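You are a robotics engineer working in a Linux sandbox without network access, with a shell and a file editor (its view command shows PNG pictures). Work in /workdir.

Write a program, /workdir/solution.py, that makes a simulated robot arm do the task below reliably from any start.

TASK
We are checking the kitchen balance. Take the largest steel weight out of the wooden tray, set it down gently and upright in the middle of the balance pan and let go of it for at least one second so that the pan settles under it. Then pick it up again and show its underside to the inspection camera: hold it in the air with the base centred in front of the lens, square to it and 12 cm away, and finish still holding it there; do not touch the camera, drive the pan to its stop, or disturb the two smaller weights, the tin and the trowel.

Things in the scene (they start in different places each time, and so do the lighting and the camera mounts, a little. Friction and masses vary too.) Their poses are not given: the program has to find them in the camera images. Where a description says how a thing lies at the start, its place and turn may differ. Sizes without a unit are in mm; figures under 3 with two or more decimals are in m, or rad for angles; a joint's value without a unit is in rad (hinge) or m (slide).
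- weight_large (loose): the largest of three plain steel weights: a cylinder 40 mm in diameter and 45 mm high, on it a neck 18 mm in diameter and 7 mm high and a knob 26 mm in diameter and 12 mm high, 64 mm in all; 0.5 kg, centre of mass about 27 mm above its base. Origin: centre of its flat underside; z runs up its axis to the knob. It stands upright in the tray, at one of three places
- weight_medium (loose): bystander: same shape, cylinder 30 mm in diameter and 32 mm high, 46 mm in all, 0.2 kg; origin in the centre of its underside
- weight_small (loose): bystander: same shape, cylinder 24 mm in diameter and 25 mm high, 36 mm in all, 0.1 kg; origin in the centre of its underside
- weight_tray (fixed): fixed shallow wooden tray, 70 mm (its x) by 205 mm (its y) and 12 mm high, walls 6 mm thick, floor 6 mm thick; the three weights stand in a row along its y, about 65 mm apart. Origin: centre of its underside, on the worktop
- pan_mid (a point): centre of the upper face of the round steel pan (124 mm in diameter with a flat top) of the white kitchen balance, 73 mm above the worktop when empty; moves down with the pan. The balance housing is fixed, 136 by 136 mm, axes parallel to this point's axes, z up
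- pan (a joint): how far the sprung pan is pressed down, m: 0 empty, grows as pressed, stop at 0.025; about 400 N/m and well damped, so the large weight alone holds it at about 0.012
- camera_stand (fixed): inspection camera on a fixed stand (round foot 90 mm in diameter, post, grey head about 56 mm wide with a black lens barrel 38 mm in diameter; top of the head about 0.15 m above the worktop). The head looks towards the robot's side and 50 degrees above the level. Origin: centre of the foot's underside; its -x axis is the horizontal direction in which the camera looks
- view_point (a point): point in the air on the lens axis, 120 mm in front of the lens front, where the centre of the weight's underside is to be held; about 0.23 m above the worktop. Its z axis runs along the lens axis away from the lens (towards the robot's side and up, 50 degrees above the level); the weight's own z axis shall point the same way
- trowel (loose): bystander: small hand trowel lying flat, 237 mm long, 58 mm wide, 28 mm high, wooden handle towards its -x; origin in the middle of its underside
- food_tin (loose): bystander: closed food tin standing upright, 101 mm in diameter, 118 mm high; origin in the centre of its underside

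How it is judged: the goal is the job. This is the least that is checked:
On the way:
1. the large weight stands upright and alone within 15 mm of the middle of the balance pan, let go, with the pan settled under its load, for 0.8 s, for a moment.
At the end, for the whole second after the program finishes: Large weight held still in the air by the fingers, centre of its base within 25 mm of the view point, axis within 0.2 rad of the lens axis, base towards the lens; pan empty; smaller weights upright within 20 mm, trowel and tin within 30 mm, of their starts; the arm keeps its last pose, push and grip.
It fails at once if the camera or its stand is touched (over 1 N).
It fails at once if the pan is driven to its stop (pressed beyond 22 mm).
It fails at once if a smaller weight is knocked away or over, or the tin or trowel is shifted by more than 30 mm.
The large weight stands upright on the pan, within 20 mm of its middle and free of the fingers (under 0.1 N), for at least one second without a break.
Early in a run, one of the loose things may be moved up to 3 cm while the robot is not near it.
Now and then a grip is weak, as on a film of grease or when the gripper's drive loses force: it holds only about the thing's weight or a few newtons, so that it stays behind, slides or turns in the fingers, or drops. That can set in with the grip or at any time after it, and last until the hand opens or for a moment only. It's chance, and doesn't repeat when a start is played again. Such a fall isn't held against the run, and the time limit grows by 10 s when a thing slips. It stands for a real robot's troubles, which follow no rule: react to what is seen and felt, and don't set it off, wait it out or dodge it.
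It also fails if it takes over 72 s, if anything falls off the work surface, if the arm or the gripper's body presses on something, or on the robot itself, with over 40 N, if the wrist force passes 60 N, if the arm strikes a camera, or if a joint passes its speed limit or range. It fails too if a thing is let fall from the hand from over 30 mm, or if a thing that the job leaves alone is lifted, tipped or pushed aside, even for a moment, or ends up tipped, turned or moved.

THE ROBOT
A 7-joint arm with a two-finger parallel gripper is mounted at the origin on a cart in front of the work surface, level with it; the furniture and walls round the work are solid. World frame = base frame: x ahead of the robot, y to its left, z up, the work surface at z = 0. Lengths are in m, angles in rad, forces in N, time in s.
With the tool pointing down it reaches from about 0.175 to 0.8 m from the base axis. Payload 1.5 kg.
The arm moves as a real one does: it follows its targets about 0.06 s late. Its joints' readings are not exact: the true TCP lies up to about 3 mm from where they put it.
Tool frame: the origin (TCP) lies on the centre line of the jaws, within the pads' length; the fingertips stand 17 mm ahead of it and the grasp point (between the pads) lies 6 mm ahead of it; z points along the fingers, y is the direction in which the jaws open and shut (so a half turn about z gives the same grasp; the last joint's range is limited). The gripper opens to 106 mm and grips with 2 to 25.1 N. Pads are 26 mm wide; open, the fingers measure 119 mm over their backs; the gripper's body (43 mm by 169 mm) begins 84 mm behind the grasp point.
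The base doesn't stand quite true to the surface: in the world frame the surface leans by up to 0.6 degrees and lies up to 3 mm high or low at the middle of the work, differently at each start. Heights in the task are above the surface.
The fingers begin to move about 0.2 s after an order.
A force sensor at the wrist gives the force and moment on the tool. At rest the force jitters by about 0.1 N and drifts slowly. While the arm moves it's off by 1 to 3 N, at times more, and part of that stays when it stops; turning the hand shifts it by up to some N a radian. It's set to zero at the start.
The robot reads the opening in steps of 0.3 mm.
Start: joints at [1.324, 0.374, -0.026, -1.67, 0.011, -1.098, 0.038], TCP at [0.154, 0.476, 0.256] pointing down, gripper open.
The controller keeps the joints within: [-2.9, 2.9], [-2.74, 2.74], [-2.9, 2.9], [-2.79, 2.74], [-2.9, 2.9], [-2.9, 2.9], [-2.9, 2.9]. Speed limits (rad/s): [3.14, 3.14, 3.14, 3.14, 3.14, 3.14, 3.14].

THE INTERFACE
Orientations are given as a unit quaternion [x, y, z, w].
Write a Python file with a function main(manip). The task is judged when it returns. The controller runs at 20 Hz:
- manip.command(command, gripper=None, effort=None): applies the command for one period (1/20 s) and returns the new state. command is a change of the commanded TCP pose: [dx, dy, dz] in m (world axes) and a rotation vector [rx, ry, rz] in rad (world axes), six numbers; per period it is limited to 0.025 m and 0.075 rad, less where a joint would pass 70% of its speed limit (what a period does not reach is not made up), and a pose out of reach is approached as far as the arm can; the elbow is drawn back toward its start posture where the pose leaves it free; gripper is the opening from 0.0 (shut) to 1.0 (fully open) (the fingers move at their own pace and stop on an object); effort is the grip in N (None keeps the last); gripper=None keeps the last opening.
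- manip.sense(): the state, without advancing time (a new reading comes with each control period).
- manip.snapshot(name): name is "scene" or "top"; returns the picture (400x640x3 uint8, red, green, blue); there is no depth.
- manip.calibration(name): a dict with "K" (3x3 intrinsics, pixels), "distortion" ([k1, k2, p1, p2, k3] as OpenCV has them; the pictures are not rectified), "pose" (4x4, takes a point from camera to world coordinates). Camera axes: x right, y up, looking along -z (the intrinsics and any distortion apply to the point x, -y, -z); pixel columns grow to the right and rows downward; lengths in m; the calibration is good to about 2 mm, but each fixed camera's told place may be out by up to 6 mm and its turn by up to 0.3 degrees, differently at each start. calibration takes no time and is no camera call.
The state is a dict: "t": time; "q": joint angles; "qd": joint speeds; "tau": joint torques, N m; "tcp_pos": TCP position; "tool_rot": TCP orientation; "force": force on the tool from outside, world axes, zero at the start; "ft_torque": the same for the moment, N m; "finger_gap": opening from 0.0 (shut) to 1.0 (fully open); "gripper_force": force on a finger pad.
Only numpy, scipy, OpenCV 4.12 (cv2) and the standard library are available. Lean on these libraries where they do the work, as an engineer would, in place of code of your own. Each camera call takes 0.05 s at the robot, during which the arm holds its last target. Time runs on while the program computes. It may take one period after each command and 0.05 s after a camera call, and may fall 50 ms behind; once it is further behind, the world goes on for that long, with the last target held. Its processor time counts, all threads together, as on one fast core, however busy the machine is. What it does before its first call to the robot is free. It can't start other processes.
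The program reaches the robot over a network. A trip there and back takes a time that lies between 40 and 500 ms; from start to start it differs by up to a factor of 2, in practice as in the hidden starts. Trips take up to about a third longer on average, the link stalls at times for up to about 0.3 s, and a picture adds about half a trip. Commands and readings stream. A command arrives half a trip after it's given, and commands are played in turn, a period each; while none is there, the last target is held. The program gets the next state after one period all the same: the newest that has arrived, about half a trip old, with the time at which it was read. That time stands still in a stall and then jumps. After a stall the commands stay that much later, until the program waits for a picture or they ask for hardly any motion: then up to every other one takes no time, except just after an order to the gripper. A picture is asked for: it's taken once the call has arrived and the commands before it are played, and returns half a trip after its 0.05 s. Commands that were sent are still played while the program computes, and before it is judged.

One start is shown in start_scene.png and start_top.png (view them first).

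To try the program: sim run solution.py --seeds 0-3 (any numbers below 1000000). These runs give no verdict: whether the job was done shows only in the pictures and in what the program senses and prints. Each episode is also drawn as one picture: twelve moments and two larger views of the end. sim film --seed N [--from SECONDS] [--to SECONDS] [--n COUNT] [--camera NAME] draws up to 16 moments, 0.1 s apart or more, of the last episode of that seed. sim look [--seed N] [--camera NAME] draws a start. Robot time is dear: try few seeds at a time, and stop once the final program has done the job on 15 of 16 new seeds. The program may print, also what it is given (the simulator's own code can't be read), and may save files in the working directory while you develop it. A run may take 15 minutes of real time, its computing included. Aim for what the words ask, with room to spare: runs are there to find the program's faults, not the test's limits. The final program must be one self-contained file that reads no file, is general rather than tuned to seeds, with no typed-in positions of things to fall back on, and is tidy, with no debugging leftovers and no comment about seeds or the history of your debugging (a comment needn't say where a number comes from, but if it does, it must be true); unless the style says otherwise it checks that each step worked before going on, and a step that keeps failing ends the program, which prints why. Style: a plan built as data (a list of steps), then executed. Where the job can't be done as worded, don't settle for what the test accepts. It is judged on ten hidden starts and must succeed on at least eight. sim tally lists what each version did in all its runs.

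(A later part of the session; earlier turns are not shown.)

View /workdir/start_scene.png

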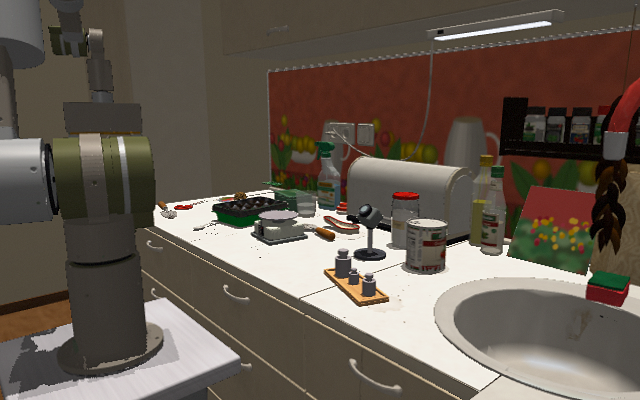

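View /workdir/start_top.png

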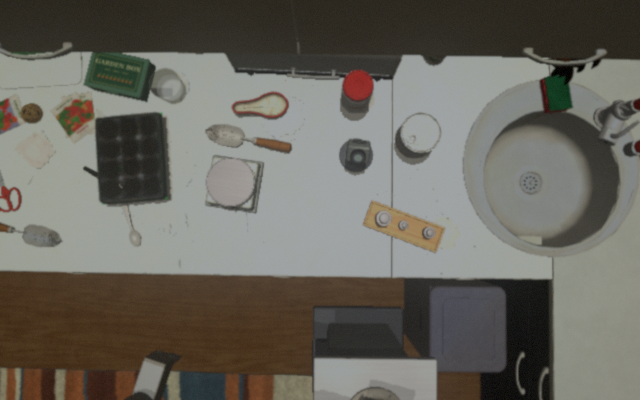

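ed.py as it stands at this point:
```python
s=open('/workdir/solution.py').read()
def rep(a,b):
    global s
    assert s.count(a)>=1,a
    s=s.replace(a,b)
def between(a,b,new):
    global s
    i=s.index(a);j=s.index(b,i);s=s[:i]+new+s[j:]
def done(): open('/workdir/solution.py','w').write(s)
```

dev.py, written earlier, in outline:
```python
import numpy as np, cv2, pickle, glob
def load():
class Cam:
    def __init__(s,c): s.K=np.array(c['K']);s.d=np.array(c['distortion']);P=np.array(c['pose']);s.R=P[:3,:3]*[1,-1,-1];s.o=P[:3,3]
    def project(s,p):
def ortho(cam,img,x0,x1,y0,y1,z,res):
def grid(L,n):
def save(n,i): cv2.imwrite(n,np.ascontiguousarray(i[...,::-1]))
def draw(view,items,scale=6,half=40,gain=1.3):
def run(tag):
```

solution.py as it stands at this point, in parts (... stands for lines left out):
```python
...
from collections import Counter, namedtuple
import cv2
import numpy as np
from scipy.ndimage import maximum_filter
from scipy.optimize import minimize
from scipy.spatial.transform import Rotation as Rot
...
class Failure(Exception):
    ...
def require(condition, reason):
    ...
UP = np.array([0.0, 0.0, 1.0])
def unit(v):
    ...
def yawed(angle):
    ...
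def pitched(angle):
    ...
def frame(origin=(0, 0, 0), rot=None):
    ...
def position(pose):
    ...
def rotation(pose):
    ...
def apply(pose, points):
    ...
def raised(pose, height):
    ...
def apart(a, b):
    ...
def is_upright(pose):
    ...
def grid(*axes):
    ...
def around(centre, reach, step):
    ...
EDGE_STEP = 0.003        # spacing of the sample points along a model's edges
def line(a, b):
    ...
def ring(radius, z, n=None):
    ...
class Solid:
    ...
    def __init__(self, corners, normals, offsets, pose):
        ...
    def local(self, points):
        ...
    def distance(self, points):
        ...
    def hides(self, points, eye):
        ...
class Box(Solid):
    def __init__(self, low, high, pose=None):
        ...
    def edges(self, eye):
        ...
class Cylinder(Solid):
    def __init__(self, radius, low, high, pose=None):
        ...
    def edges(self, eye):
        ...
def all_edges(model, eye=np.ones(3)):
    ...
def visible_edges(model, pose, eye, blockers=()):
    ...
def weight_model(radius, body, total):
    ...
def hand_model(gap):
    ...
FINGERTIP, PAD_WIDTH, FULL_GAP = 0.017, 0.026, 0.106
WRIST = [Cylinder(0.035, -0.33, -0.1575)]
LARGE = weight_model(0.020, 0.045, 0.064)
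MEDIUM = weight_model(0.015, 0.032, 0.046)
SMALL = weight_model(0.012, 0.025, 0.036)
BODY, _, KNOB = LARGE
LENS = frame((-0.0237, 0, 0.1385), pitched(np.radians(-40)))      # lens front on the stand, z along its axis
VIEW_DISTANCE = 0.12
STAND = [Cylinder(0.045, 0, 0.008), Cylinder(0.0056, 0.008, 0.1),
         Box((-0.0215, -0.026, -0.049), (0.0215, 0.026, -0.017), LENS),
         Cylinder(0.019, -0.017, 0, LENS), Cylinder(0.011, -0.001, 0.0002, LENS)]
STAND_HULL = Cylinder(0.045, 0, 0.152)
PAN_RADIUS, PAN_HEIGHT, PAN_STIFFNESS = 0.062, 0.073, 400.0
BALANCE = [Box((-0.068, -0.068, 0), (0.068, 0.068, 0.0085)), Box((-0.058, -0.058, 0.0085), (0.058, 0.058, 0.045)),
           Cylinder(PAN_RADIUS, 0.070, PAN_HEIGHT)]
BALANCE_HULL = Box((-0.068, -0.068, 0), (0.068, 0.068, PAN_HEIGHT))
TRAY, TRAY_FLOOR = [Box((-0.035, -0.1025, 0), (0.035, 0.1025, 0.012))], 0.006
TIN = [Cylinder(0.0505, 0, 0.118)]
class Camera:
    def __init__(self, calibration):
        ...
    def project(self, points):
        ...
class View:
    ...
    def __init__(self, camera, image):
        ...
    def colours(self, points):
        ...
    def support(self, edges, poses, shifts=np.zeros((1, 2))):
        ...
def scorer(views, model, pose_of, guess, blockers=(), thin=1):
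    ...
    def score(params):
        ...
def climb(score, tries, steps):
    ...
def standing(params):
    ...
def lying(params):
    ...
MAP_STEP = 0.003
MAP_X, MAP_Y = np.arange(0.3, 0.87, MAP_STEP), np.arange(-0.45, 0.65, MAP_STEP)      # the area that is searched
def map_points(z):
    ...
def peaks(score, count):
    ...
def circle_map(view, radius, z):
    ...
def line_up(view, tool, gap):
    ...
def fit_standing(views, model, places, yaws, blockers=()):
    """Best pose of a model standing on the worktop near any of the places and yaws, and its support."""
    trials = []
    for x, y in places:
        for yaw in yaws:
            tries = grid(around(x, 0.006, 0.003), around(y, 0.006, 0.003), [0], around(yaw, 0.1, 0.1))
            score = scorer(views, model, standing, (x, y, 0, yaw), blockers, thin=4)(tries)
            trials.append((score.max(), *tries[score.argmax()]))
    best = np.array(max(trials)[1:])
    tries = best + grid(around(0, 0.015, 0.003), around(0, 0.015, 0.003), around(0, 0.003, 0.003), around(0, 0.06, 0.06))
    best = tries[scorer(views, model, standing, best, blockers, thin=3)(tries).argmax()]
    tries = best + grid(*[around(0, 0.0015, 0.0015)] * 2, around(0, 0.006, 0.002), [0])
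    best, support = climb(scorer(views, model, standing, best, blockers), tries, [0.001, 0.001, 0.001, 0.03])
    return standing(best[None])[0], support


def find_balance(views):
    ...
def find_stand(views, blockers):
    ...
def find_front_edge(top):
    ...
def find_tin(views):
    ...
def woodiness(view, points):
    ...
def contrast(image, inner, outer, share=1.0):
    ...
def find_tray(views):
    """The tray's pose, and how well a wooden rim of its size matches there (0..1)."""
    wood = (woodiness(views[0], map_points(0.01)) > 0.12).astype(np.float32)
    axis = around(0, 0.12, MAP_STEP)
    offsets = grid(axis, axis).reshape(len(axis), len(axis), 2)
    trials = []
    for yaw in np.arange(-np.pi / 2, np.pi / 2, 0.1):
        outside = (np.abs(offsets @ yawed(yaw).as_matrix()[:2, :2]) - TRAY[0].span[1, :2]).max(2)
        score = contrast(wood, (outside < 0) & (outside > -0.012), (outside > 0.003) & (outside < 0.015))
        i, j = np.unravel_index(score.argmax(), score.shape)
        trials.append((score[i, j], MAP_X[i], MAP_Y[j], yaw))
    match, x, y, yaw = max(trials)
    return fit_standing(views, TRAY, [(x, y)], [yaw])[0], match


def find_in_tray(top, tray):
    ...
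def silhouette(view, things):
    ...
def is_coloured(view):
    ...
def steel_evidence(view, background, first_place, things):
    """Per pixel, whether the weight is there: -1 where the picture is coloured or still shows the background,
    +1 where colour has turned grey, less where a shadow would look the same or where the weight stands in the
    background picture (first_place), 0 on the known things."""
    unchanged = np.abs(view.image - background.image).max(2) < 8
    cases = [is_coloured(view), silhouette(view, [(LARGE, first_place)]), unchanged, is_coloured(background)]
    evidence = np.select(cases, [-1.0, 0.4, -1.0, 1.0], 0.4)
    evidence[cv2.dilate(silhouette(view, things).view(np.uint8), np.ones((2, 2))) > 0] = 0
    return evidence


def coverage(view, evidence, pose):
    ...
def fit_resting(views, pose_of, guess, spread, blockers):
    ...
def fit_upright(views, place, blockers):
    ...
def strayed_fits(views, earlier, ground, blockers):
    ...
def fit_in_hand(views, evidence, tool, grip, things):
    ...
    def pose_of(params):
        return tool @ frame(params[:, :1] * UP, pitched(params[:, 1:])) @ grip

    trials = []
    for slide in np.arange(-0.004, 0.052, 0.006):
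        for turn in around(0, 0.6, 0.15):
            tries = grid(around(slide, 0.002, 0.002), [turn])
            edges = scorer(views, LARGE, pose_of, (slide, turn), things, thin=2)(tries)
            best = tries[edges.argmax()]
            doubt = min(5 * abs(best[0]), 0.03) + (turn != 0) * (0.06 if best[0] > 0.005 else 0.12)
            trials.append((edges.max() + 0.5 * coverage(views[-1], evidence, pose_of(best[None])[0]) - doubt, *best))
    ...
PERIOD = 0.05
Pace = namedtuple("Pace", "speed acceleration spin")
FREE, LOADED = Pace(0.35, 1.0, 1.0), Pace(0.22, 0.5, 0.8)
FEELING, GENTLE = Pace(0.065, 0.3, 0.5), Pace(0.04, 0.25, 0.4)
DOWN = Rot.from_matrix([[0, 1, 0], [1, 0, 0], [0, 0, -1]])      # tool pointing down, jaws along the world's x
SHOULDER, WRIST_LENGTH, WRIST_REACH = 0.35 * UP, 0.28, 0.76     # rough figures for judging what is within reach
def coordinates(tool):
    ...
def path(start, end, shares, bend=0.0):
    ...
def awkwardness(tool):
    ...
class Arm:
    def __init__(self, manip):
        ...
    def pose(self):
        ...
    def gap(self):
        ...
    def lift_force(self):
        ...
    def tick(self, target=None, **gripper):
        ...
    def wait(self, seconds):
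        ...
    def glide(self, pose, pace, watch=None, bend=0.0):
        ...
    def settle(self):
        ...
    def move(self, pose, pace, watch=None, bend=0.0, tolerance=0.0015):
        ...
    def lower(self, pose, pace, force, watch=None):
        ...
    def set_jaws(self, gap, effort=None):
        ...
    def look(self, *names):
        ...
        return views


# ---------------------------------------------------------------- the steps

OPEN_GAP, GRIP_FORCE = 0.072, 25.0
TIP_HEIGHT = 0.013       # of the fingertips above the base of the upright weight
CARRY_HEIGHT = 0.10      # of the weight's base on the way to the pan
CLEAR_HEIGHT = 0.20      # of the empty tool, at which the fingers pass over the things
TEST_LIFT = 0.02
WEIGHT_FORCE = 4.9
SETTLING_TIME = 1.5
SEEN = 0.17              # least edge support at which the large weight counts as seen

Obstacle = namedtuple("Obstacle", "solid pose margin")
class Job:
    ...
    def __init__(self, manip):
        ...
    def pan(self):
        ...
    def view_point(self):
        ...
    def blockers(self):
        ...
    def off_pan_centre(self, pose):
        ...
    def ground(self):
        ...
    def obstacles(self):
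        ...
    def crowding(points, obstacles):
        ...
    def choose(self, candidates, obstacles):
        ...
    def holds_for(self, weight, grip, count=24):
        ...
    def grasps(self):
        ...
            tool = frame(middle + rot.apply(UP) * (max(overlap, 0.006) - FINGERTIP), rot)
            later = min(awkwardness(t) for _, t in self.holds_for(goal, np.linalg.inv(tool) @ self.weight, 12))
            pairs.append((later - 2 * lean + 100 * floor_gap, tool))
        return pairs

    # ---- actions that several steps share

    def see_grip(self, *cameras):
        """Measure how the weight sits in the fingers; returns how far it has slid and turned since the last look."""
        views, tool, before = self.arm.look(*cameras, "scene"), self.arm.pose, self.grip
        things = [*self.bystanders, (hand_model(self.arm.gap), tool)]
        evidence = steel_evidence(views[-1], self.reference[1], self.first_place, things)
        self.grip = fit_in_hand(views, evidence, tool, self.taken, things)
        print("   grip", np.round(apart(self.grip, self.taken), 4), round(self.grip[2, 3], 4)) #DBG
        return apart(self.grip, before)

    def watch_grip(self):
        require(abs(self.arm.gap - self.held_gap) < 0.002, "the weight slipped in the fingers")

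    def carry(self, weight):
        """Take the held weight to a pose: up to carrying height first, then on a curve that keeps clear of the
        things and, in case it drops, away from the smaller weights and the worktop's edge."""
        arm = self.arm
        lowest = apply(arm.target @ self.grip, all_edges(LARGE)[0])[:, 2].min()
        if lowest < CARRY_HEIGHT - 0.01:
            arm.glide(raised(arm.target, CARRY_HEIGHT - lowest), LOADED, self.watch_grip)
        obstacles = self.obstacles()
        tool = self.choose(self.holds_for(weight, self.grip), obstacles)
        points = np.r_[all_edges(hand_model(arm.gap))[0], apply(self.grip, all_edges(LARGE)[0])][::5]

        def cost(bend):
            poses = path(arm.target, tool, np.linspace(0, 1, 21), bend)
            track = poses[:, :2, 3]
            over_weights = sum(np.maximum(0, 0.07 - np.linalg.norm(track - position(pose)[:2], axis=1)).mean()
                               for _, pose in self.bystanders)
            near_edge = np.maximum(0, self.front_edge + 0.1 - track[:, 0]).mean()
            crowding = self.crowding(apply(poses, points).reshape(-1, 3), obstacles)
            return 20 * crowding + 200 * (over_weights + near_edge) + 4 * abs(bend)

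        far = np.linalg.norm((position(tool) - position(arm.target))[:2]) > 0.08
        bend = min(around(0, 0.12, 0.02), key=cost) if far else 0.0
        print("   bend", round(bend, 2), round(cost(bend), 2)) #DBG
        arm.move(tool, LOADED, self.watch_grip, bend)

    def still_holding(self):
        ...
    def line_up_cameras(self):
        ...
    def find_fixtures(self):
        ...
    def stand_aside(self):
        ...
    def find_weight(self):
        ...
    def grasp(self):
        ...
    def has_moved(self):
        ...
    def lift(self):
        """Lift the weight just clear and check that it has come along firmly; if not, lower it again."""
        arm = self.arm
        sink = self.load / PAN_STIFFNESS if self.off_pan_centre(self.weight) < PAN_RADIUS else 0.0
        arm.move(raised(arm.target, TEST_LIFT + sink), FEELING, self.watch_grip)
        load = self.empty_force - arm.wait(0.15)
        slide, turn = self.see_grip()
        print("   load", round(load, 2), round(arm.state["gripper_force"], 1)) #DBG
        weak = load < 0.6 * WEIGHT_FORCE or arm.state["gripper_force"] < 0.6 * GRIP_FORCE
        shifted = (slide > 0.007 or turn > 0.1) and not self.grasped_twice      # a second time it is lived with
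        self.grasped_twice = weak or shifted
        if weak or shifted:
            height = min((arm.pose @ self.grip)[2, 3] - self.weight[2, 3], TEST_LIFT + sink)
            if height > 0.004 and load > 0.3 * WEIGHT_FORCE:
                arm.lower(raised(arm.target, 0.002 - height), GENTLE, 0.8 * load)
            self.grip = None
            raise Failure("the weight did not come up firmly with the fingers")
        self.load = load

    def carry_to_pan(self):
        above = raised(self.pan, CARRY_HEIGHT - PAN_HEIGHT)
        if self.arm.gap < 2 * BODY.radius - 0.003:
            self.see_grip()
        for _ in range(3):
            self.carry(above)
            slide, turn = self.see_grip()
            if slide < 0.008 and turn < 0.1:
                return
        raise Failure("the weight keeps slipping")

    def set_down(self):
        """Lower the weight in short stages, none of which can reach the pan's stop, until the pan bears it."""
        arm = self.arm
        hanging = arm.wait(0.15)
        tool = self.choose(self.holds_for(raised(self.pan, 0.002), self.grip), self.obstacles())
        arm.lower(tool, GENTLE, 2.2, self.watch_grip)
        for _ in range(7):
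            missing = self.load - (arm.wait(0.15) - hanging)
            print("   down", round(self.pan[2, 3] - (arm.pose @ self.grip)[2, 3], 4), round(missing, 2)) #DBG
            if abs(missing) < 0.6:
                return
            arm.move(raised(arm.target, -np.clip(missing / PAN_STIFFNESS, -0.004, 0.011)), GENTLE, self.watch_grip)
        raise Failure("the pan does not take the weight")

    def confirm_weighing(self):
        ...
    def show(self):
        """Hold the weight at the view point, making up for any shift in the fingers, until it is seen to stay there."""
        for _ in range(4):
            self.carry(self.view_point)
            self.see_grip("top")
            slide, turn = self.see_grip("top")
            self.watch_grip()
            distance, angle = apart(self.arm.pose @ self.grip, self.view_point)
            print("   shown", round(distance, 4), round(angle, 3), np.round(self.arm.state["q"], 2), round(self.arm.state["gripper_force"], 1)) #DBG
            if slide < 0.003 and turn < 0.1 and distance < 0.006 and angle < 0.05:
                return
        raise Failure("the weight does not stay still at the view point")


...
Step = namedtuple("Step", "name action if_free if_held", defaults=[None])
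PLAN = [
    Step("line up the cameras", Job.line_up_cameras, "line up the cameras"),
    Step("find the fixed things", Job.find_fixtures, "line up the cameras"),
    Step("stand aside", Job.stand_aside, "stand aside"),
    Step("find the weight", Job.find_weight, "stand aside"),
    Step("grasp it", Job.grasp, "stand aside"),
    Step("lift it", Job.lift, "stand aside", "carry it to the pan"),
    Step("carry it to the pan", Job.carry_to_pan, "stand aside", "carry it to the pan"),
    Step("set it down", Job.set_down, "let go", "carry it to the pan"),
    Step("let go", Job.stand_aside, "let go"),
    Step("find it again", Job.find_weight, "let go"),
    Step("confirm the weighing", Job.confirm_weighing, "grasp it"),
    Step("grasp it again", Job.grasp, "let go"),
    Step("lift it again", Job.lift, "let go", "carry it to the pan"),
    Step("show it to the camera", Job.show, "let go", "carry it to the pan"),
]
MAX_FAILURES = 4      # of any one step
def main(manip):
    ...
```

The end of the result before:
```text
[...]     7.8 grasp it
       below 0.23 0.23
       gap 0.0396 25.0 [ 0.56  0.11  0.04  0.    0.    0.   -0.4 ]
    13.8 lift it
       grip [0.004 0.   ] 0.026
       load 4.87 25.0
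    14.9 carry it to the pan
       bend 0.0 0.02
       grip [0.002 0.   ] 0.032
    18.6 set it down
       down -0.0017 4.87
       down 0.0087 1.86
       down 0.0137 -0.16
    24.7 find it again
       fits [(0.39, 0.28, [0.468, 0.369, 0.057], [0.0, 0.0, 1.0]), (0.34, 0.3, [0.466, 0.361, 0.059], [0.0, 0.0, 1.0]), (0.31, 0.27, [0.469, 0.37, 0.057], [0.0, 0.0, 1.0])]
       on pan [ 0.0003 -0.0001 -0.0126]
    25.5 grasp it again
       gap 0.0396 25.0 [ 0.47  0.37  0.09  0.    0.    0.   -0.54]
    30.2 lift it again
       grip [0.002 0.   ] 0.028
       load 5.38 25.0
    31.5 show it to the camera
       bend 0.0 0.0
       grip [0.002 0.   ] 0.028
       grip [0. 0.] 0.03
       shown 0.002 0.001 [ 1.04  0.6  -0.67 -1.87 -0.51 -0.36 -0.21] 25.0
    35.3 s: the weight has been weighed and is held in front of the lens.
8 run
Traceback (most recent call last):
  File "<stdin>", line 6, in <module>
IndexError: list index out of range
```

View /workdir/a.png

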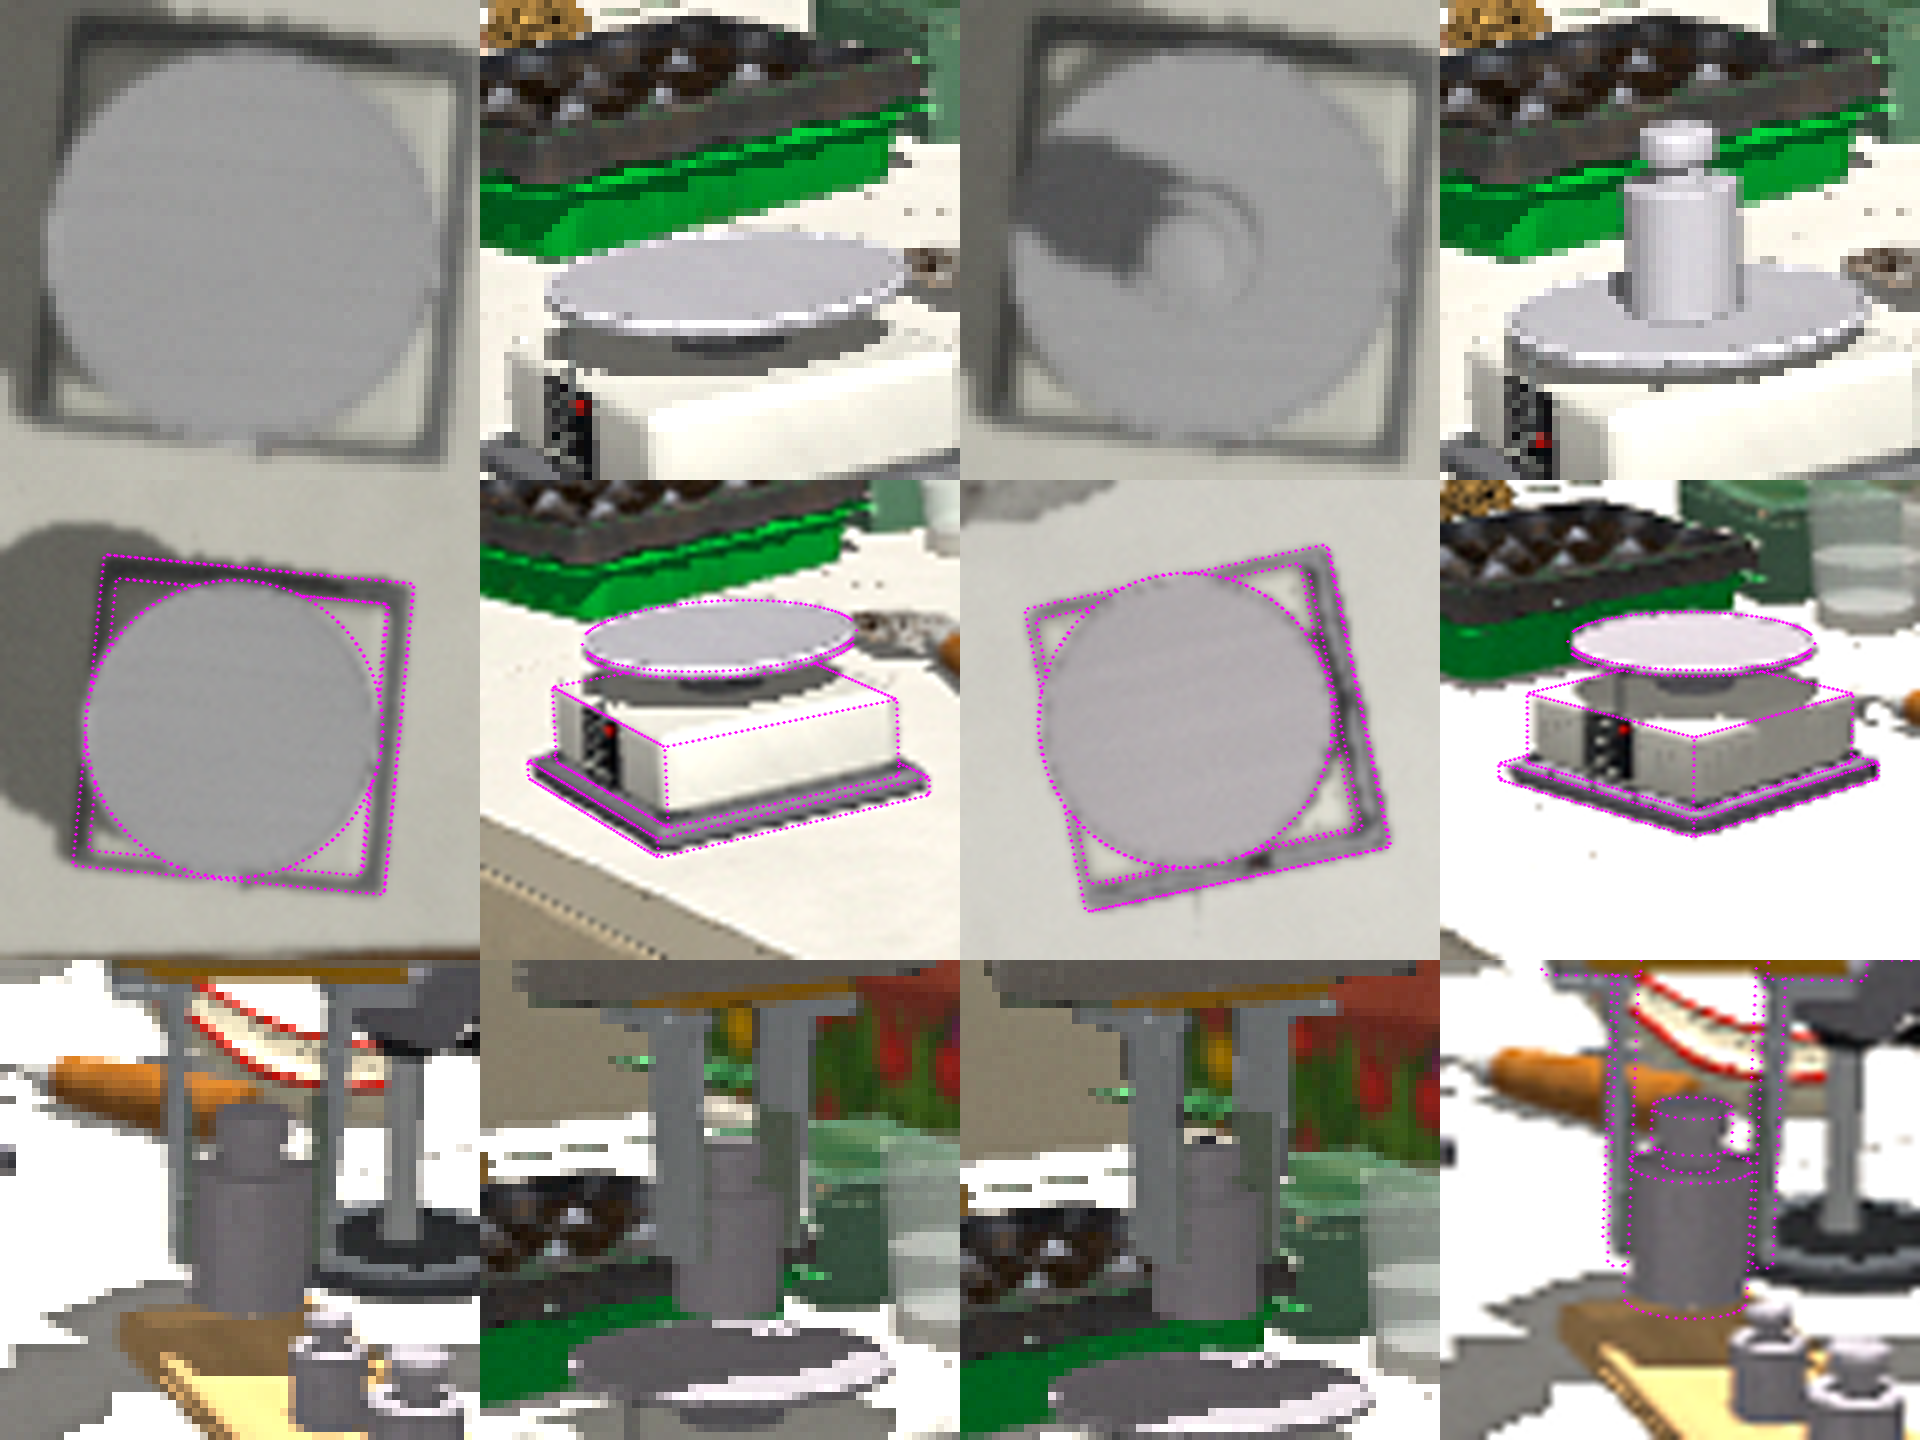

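```bash
cd /workdir; python3 - <<'E'
import glob,pickle,numpy as np,dev,cv2
I=[]
for f in sorted(glob.glob('data/r_*')):
    d=pickle.load(open(f,'rb'));T=[(im,s['t']) for n,im,s in d['shots'] if n=='top']
    a=T[0][0].astype(int)
    I.append(np.hstack([np.clip(128+2*(T[min(k,len(T)-1)][0].astype(int)-a),0,255).astype(np.uint8)[70:280,160:480] for k in(2,3)]))
    L=d['log'];F=np.array([s['force'][2] for s,_,_ in L]);G=np.array([s['gripper_force'] for s,_,_ in L]);gap=np.array([s['finger_gap']*106 for s,_,_ in L]);t=np.array([s['t'] for s,_,_ in L])
    print(f,'max dt',np.diff(t).max().round(2),'low grip',t[(abs(gap-39.7)<.5)&(G<20)&(np.roll(abs(gap-39.7)<.5,5))&(np.roll(abs(gap-39.7)<.5,-3))].round(1))
dev.save('a.png',dev.grid(I,3))
from solution import *
d,V=dev.run('84787');ref=V[1][0];tr=find_tray([V[0][0],ref])[0];w=find_in_tray(V[0][0],tr)[0]
I=[]
for k in (8,9,11):
    v,T,g=V[k];e=steel_evidence(v,ref,w[0],[(hand_model(g),T)]);I.append(dev.crop(v,position(T)));v.image=np.dstack([e*98+98]*3);I.append(dev.crop(v,position(T)))
dev.save('b.png',dev.grid(I,4))
E
```

View /workdir/a.png

View /workdir/b.png

```text
data/r_16314.pkl max dt 1.08 low grip []
data/r_35066.pkl max dt 1.11 low grip []
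data/r_35856.pkl max dt 0.82 low grip []
data/r_44262.pkl max dt 1.26 low grip []
data/r_50970.pkl max dt 1.18 low grip []
data/r_6922.pkl max dt 1.2 low grip []
data/r_70443.pkl max dt 1.1 low grip []
data/r_76105.pkl max dt 1.09 low grip []
data/r_79000.pkl max dt 1.17 low grip []
data/r_79556.pkl max dt 0.93 low grip []
data/r_83922.pkl max dt 1.13 low grip []
data/r_84787.pkl max dt 1.09 low grip []
data/r_89493.pkl max dt 0.73 low grip []
data/r_94026.pkl max dt 1.09 low grip [13.2 13.3 13.3 13.4 13.4 13.5 13.5 13.6 13.6 13.7 13.7 13.8 13.8 13.9
 13.9 14.  14.  14.1 14.1 14.3 14.5 14.6]
data/r_97358.pkl max dt 0.74 low grip []
```

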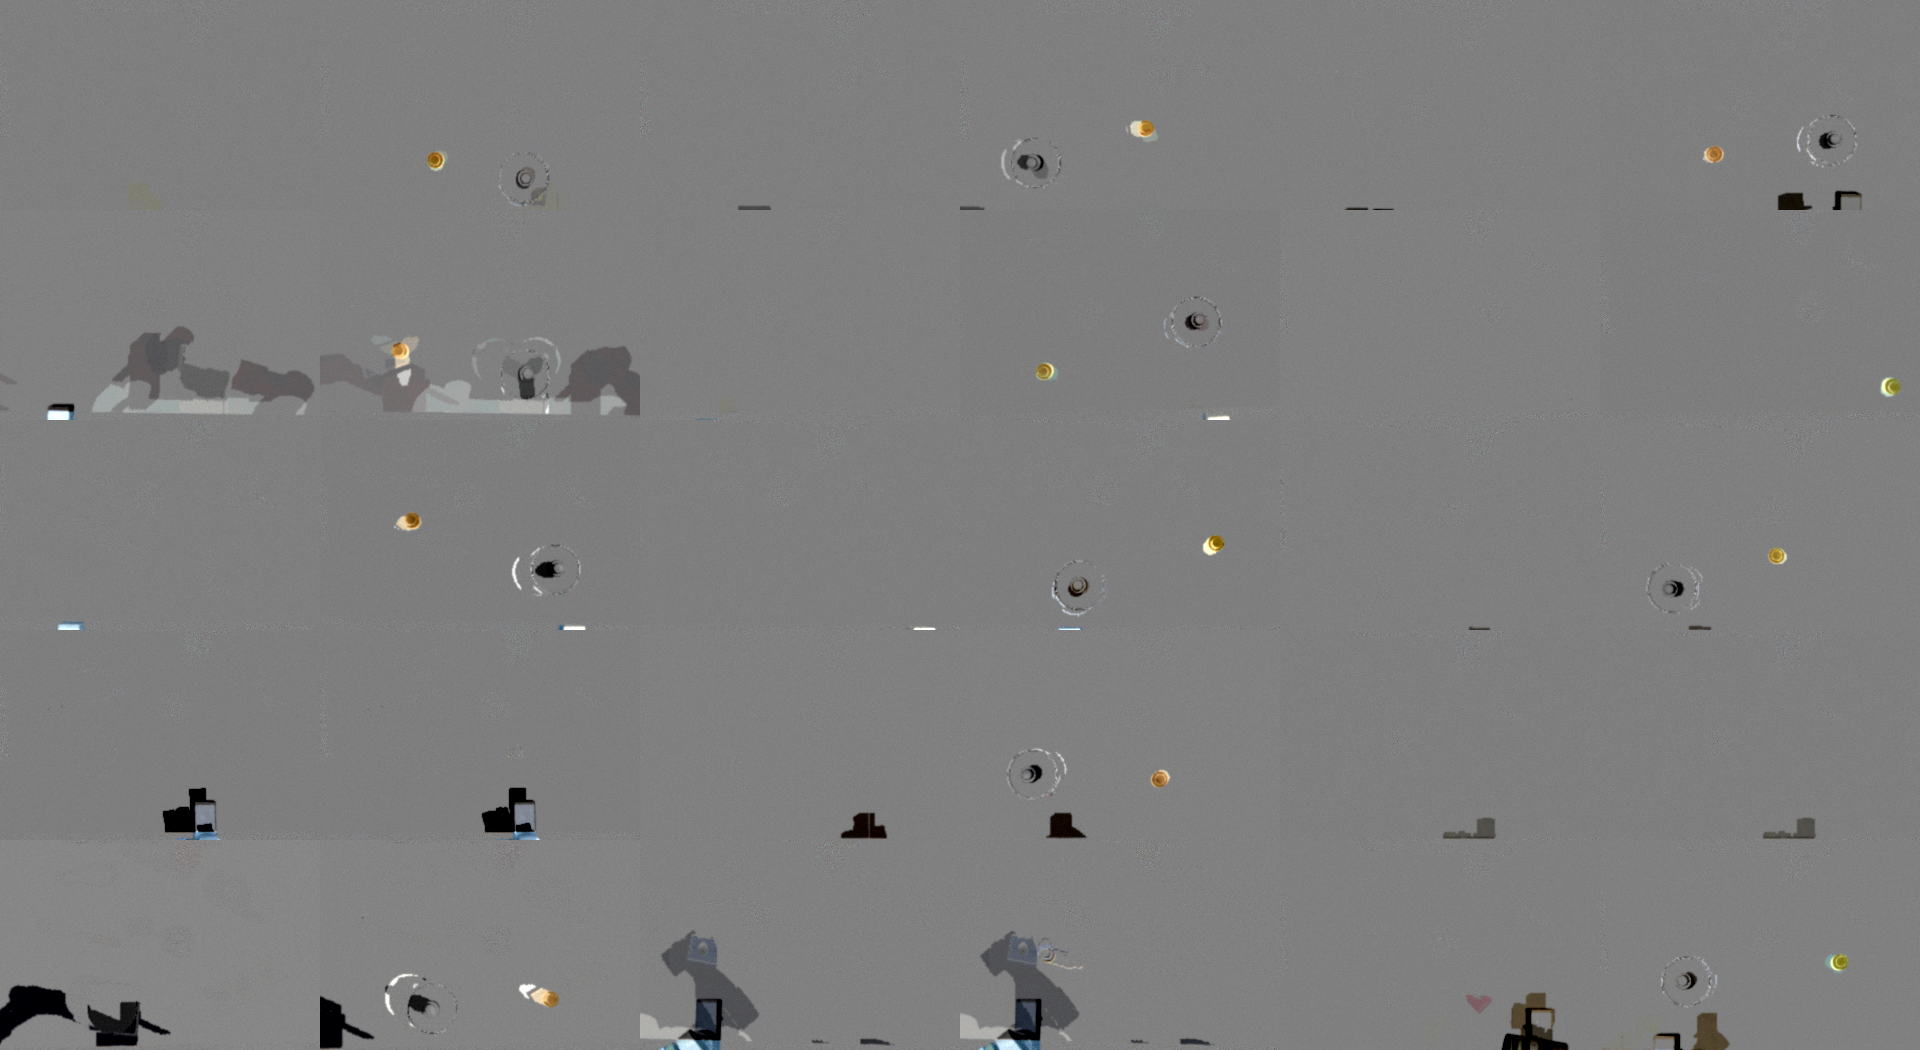

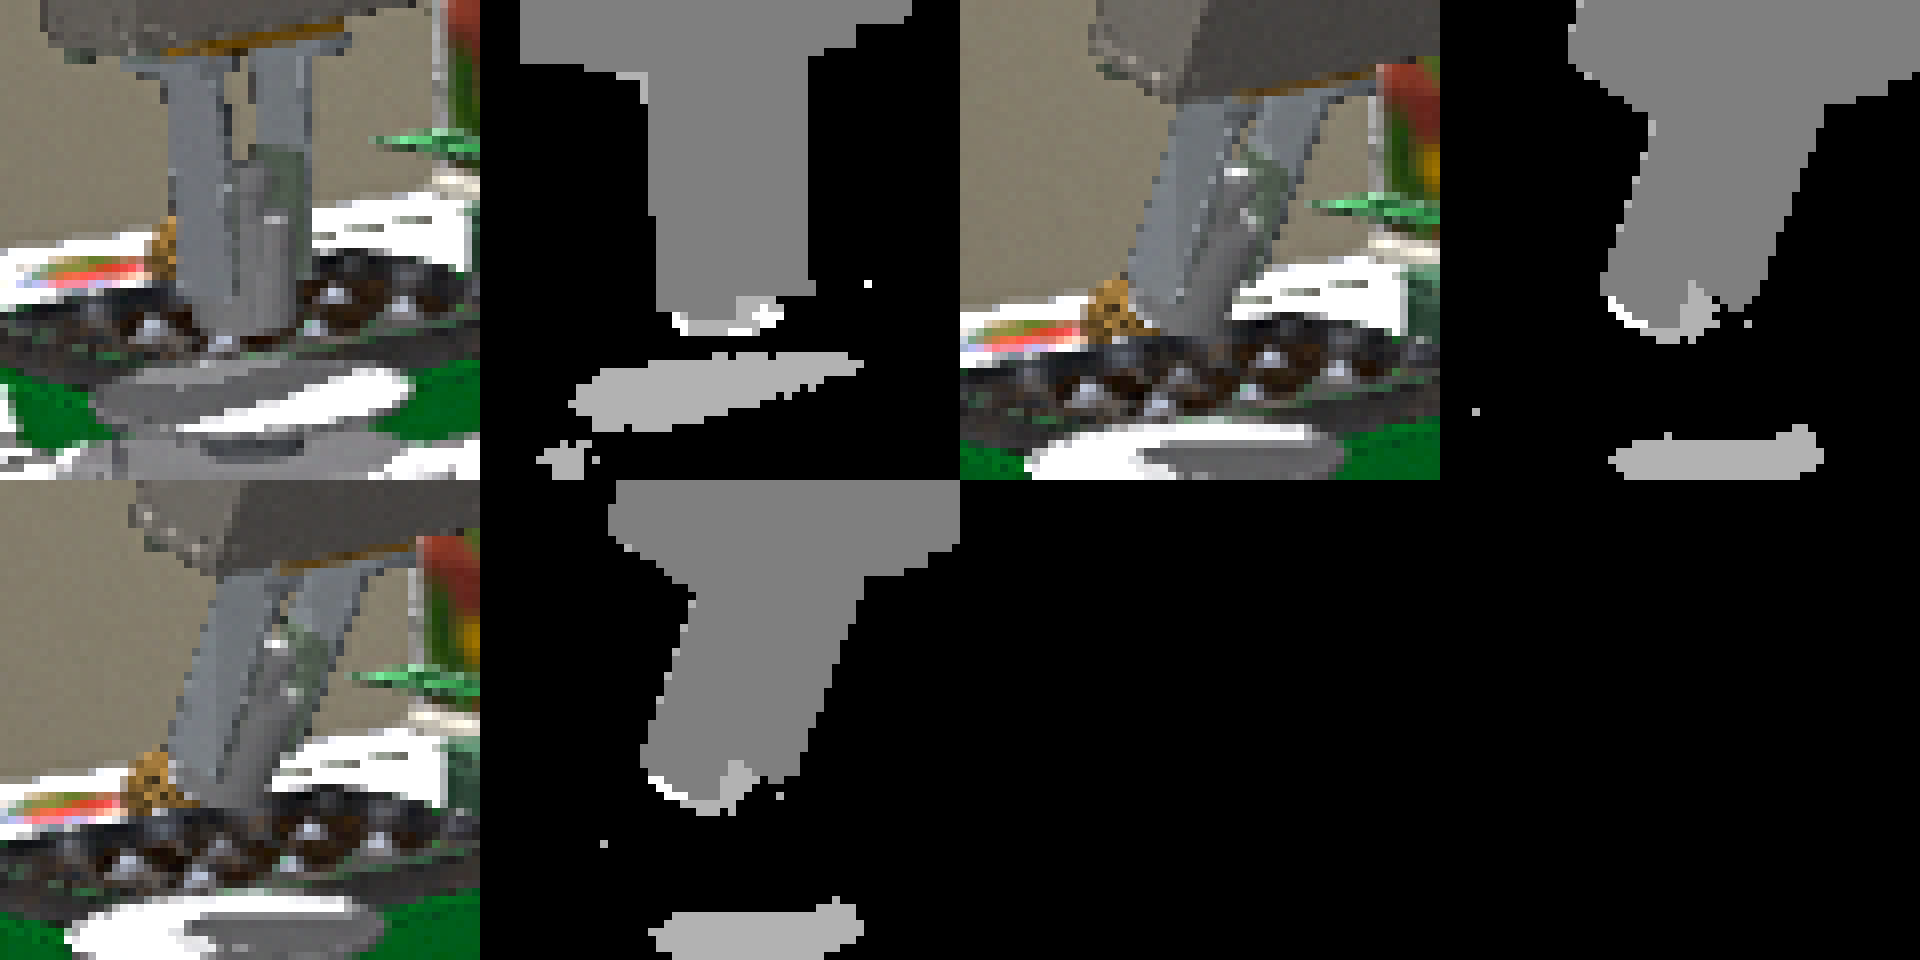

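```bash
cd /workdir; python3 - <<'E'
from ed import *
rep('''    unchanged = np.abs(view.image - background.image).max(2) < 8
''','''    exposure = np.median((view.image[::8, ::8] + 1) / (background.image[::8, ::8] + 1), axis=(0, 1))
    unchanged = np.abs(view.image - exposure * background.image).max(2) < 9
''')
rep('''    trials = []
    for slide in np.arange(-0.004''','''    labels = cv2.connectedComponents(np.uint8(evidence >= 0), connectivity=4)[1]
    in_hand = np.bincount(labels[silhouette(views[-1], [(LARGE, tool @ grip)])], minlength=2)[1:].argmax() + 1
    evidence = np.where(labels == in_hand, evidence, np.minimum(evidence, 0) - (evidence > 0))
    trials = []
    for slide in np.arange(-0.004''')
rep('''    evidence = np.where(labels == in_hand, evidence, np.minimum(evidence, 0) - (evidence > 0))''','''    evidence = np.where((evidence > 0) & (labels != in_hand), -1, evidence)      # patches apart from the hand''')
rep("edges.max() + 0.5 * coverage(","edges.max() + 0.8 * coverage(")
between("    def see_grip","    def watch_grip",'''    def see_grip(self, *cameras):
        """How the weight is seen to sit in the fingers, as its pose in the tool frame."""
        views, tool = self.arm.look(*cameras, "scene"), self.arm.pose
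        things = [*self.bystanders, (hand_model(self.arm.gap), tool)]
        evidence = steel_evidence(views[-1], self.reference[1], self.first_place, things)
        grip = fit_in_hand(views, evidence, tool, self.taken, things)
        print("   grip", np.round(apart(grip, self.taken), 4), round(grip[2, 3], 4)) #DBG
        return grip

''')
rep("        slide, turn = self.see_grip()\n        print(\"   load\"","        seen = self.see_grip()\n        slide, turn = apart(seen, self.grip)\n        print(\"   load\"")
rep("height = min((arm.pose @ self.grip)[2, 3]","height = min((arm.pose @ seen)[2, 3]")
between("    def carry_to_pan","    def set_down",'''    def carry_to_pan(self):
        if self.arm.gap < 2 * BODY.radius - 0.003:      # the body has slid out and the fingers have caught the knob
            self.grip = self.taken @ frame((TIP_HEIGHT - KNOB.low) * UP)
        self.carry(raised(self.pan, CARRY_HEIGHT - PAN_HEIGHT))

''')
rep("CARRY_HEIGHT = 0.10      # of the weight's base on the way to the pan","CARRY_HEIGHT = 0.105     # of the weight's base, which clears the pan even if it has slid in the fingers")
rep("lowest < CARRY_HEIGHT - 0.01","lowest < CARRY_HEIGHT - 0.02")
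between('''            self.see_grip("top")''','''            self.watch_grip()
            distance''','''            before = self.see_grip("top")
            self.grip = self.see_grip("top")
            slide, turn = apart(self.grip, before)
''')
done()
E
cat > t11.py <<'E'
import dev,time,pickle,glob,sys
from solution import *
np.set_printoptions(precision=3,suppress=True,linewidth=200)
from multiprocessing import Pool
def one(f):
    d,V=dev.run(f[7:-4]);out=[f]
    ref=[V[0][0],V[1][0]];tr=find_tray(ref)[0];w=find_in_tray(ref[0],tr)[0];last=None
    for k in range(6,len(V)):
        v,T,g=V[k];n=d['shots'][k][0]
        if n=='scene' and abs(g-.04)<.003:
            if last is not None and apart(T,last)[0]<.003: continue
            last=T
            vs=[V[k-1][0],v] if d['shots'][k-1][0]=='top' and abs(V[k-1][2]-.04)<.003 else [v]
            th=[(MEDIUM,w[1]),(SMALL,w[2]),(hand_model(g),T)];e=steel_evidence(v,ref[1],w[0],th);o=[]
            for z in(.03,.018,.008):
                G=fit_in_hand(vs,e,T,frame((0,0,z),DOWN),th);o+=[G[2,3],G[0,2]]
                if z==.03: R=fit_in_hand.trials;m=R[:,0].max();mg=np.array([m-R[R[:,2]!=0,0].max(),m-R[R[:,1]>.007,0].max()])
            if len(vs)==2:
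                for a in(-.3,.3):
                    G=fit_in_hand(vs,e,T,frame(rot=pitched(a))@frame((0,0,.022),DOWN),th);o+=[G[0,2]]
            out.append(f'  {k:2d} {len(vs)} z={T[2,3]:.2f} margins {mg.round(2)} {np.array(o)}')
    return '\n'.join(out)
with Pool(4) as p: print('\n'.join(p.map(one,sorted(glob.glob('data/r_*')))))
E
OMP_NUM_THREADS=1 OPENBLAS_NUM_THREADS=1 python3 t11.py
```

```text
data/r_16314.pkl
   7 1 z=0.06 margins [0.   0.25] [0.028 0.    0.03  0.149 0.028 0.   ]
   8 1 z=0.13 margins [0.04 0.22] [0.032 0.    0.03  0.149 0.03  0.149]
  11 1 z=0.13 margins [0.08 0.08] [ 0.026 -0.     0.026 -0.     0.026 -0.   ]
  13 2 z=0.25 margins [0.09 0.25] [ 0.03   0.     0.03   0.     0.03   0.149  0.296 -0.296]
data/r_35066.pkl
   7 1 z=0.05 margins [0.15 0.4 ] [0.026 0.    0.026 0.    0.026 0.   ]
   8 1 z=0.13 margins [0.05 0.4 ] [0.026 0.    0.029 0.296 0.028 0.149]
  11 1 z=0.12 margins [0.11 0.15] [ 0.026 -0.     0.026 -0.     0.028  0.149]
  13 2 z=0.25 margins [0.22 0.46] [ 0.03 -0.    0.03 -0.    0.03 -0.    0.    0.  ]
data/r_35856.pkl
   7 1 z=0.06 margins [0.12 0.23] [0.03 0.   0.03 0.   0.03 0.  ]
   8 1 z=0.13 margins [0.25 0.4 ] [ 0.03 -0.    0.03 -0.    0.03 -0.  ]
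  11 1 z=0.13 margins [0.17 0.19] [ 0.034 -0.     0.034 -0.     0.034 -0.   ]
  12 1 z=0.25 margins [0.09 0.29] [ 0.034 -0.     0.034 -0.     0.034 -0.   ]
data/r_44262.pkl
   7 1 z=0.06 margins [0.11 0.2 ] [ 0.03 -0.    0.03 -0.    0.03 -0.  ]
   8 1 z=0.13 margins [0.12 0.24] [ 0.03 -0.    0.03 -0.    0.03 -0.  ]
  11 1 z=0.13 margins [0.13 0.19] [ 0.034 -0.     0.034 -0.     0.034 -0.   ]
  14 1 z=0.05 margins [0.08 0.  ] [0.076 0.    0.07  0.    0.056 0.   ]
  16 2 z=0.24 margins [0.03 0.05] [ 0.026 -0.     0.012 -0.     0.012 -0.     0.783 -0.296]
data/r_50970.pkl
   7 1 z=0.05 margins [0.09 0.28] [0.03  0.    0.028 0.    0.028 0.149]
   8 1 z=0.13 margins [0.22 0.52] [ 0.024 -0.     0.024 -0.     0.024 -0.   ]
  11 1 z=0.12 margins [0.08 0.02] [ 0.032 -0.     0.032 -0.     0.032 -0.   ]
  13 2 z=0.25 margins [0.11 0.39] [ 0.032 -0.     0.032 -0.     0.032 -0.     0.    -0.   ]
data/r_6922.pkl
   7 1 z=0.06 margins [0.16 0.26] [ 0.03 -0.    0.03 -0.    0.03 -0.  ]
data/r_70443.pkl
   7 1 z=0.05 margins [0.05 0.25] [0.03  0.    0.03  0.149 0.028 0.149]
   8 1 z=0.13 margins [0.03 0.28] [ 0.03 -0.    0.03 -0.    0.03 -0.  ]
  11 1 z=0.12 margins [0.15 0.3 ] [ 0.03  -0.     0.03  -0.     0.03   0.149]
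  13 2 z=0.25 margins [0.1  0.28] [0.03  0.    0.028 0.    0.028 0.    0.296 0.149]
data/r_76105.pkl
   7 1 z=0.06 margins [0.1  0.17] [ 0.032 -0.     0.032 -0.     0.03  -0.   ]
   8 1 z=0.13 margins [0.09 0.26] [ 0.032 -0.     0.032 -0.     0.03  -0.   ]
  11 1 z=0.12 margins [0.13 0.15] [0.026 0.    0.026 0.    0.026 0.   ]
  13 2 z=0.25 margins [0.21 0.37] [0.03  0.    0.028 0.    0.03  0.    0.    0.   ]
data/r_79000.pkl
   7 1 z=0.06 margins [0.01 0.21] [ 0.026 -0.     0.03   0.149  0.03   0.149]
   8 1 z=0.12 margins [0.04 0.27] [ 0.032 -0.     0.033  0.296  0.03  -0.   ]
  11 1 z=0.12 margins [0.03 0.24] [ 0.028 -0.     0.029  0.296  0.03   0.296]
  13 2 z=0.25 margins [0.06 0.25] [ 0.028 -0.     0.028 -0.     0.028 -0.     0.296 -0.783]
data/r_79556.pkl
   7 1 z=0.05 margins [0.08 0.23] [ 0.03  -0.     0.03  -0.     0.03   0.149]
  11 1 z=0.13 margins [0.02 0.  ] [ 0.042 -0.     0.063  0.296  0.042 -0.   ]
  12 1 z=0.14 margins [0.09 0.  ] [0.038 0.    0.038 0.    0.038 0.   ]
  15 1 z=0.12 margins [0.08 0.24] [ 0.032 -0.     0.032 -0.     0.03  -0.   ]
  16 1 z=0.25 margins [0.04 0.17] [0.028 0.    0.028 0.    0.021 0.565]
data/r_83922.pkl
   7 1 z=0.05 margins [0.12 0.29] [0.026 0.    0.026 0.    0.026 0.   ]
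   8 1 z=0.13 margins [0.12 0.19] [0.028 0.    0.028 0.    0.028 0.   ]
  11 1 z=0.12 margins [0.12 0.19] [ 0.028 -0.     0.028 -0.     0.028 -0.   ]
  13 2 z=0.25 margins [0.17 0.28] [ 0.03  -0.     0.028 -0.     0.03  -0.    -0.    -0.   ]
data/r_84787.pkl
   7 1 z=0.06 margins [0.02 0.16] [ 0.03  -0.     0.028 -0.149  0.03  -0.   ]
   8 1 z=0.13 margins [0.11 0.18] [ 0.028 -0.     0.028 -0.     0.028 -0.   ]
   9 1 z=0.16 margins [0.   0.26] [ 0.029 -0.296  0.03   0.149  0.03   0.149]
  10 1 z=0.13 margins [0.09 0.19] [ 0.028 -0.     0.032  0.435  0.033  0.435]
  11 1 z=0.16 margins [0.   0.29] [ 0.029 -0.296  0.03   0.149  0.03   0.149]
  12 1 z=0.13 margins [0.1  0.39] [0.028 0.    0.028 0.    0.028 0.   ]
  14 1 z=0.16 margins [0.   0.27] [ 0.027 -0.296  0.03   0.149  0.03   0.149]
  15 1 z=0.13 margins [0.13 0.32] [ 0.028 -0.     0.028 -0.     0.028 -0.   ]
  17 1 z=0.16 margins [0.   0.32] [ 0.027 -0.296  0.028 -0.     0.008 -0.   ]
  18 1 z=0.13 margins [0.09 0.33] [ 0.028 -0.     0.028 -0.     0.028 -0.   ]
data/r_89493.pkl
   7 1 z=0.06 margins [0.16 0.35] [0.032 0.    0.032 0.    0.032 0.   ]
   8 1 z=0.13 margins [0.08 0.21] [0.03  0.    0.032 0.149 0.032 0.149]
data/r_94026.pkl
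   7 1 z=0.06 margins [0.05 0.  ] [0.052 0.    0.052 0.    0.052 0.   ]
  11 1 z=0.14 margins [0.11 0.27] [0.032 0.    0.032 0.    0.032 0.   ]
  14 1 z=0.13 margins [0.09 0.15] [ 0.032 -0.     0.032 -0.     0.032 -0.   ]
  16 2 z=0.26 margins [0.09 0.51] [ 0.032 -0.     0.032 -0.     0.032 -0.    -0.    -0.   ]
data/r_97358.pkl
   7 1 z=0.06 margins [0.24 0.28] [ 0.032 -0.     0.032 -0.     0.032 -0.   ]
   8 1 z=0.13 margins [0.08 0.19] [ 0.03  -0.     0.03   0.149  0.03   0.149]
  11 1 z=0.12 margins [0.08 0.19] [ 0.032 -0.     0.032  0.149  0.032  0.149]
  12 1 z=0.25 margins [0.06 0.19] [ 0.026 -0.     0.026 -0.     0.026 -0.   ]
```

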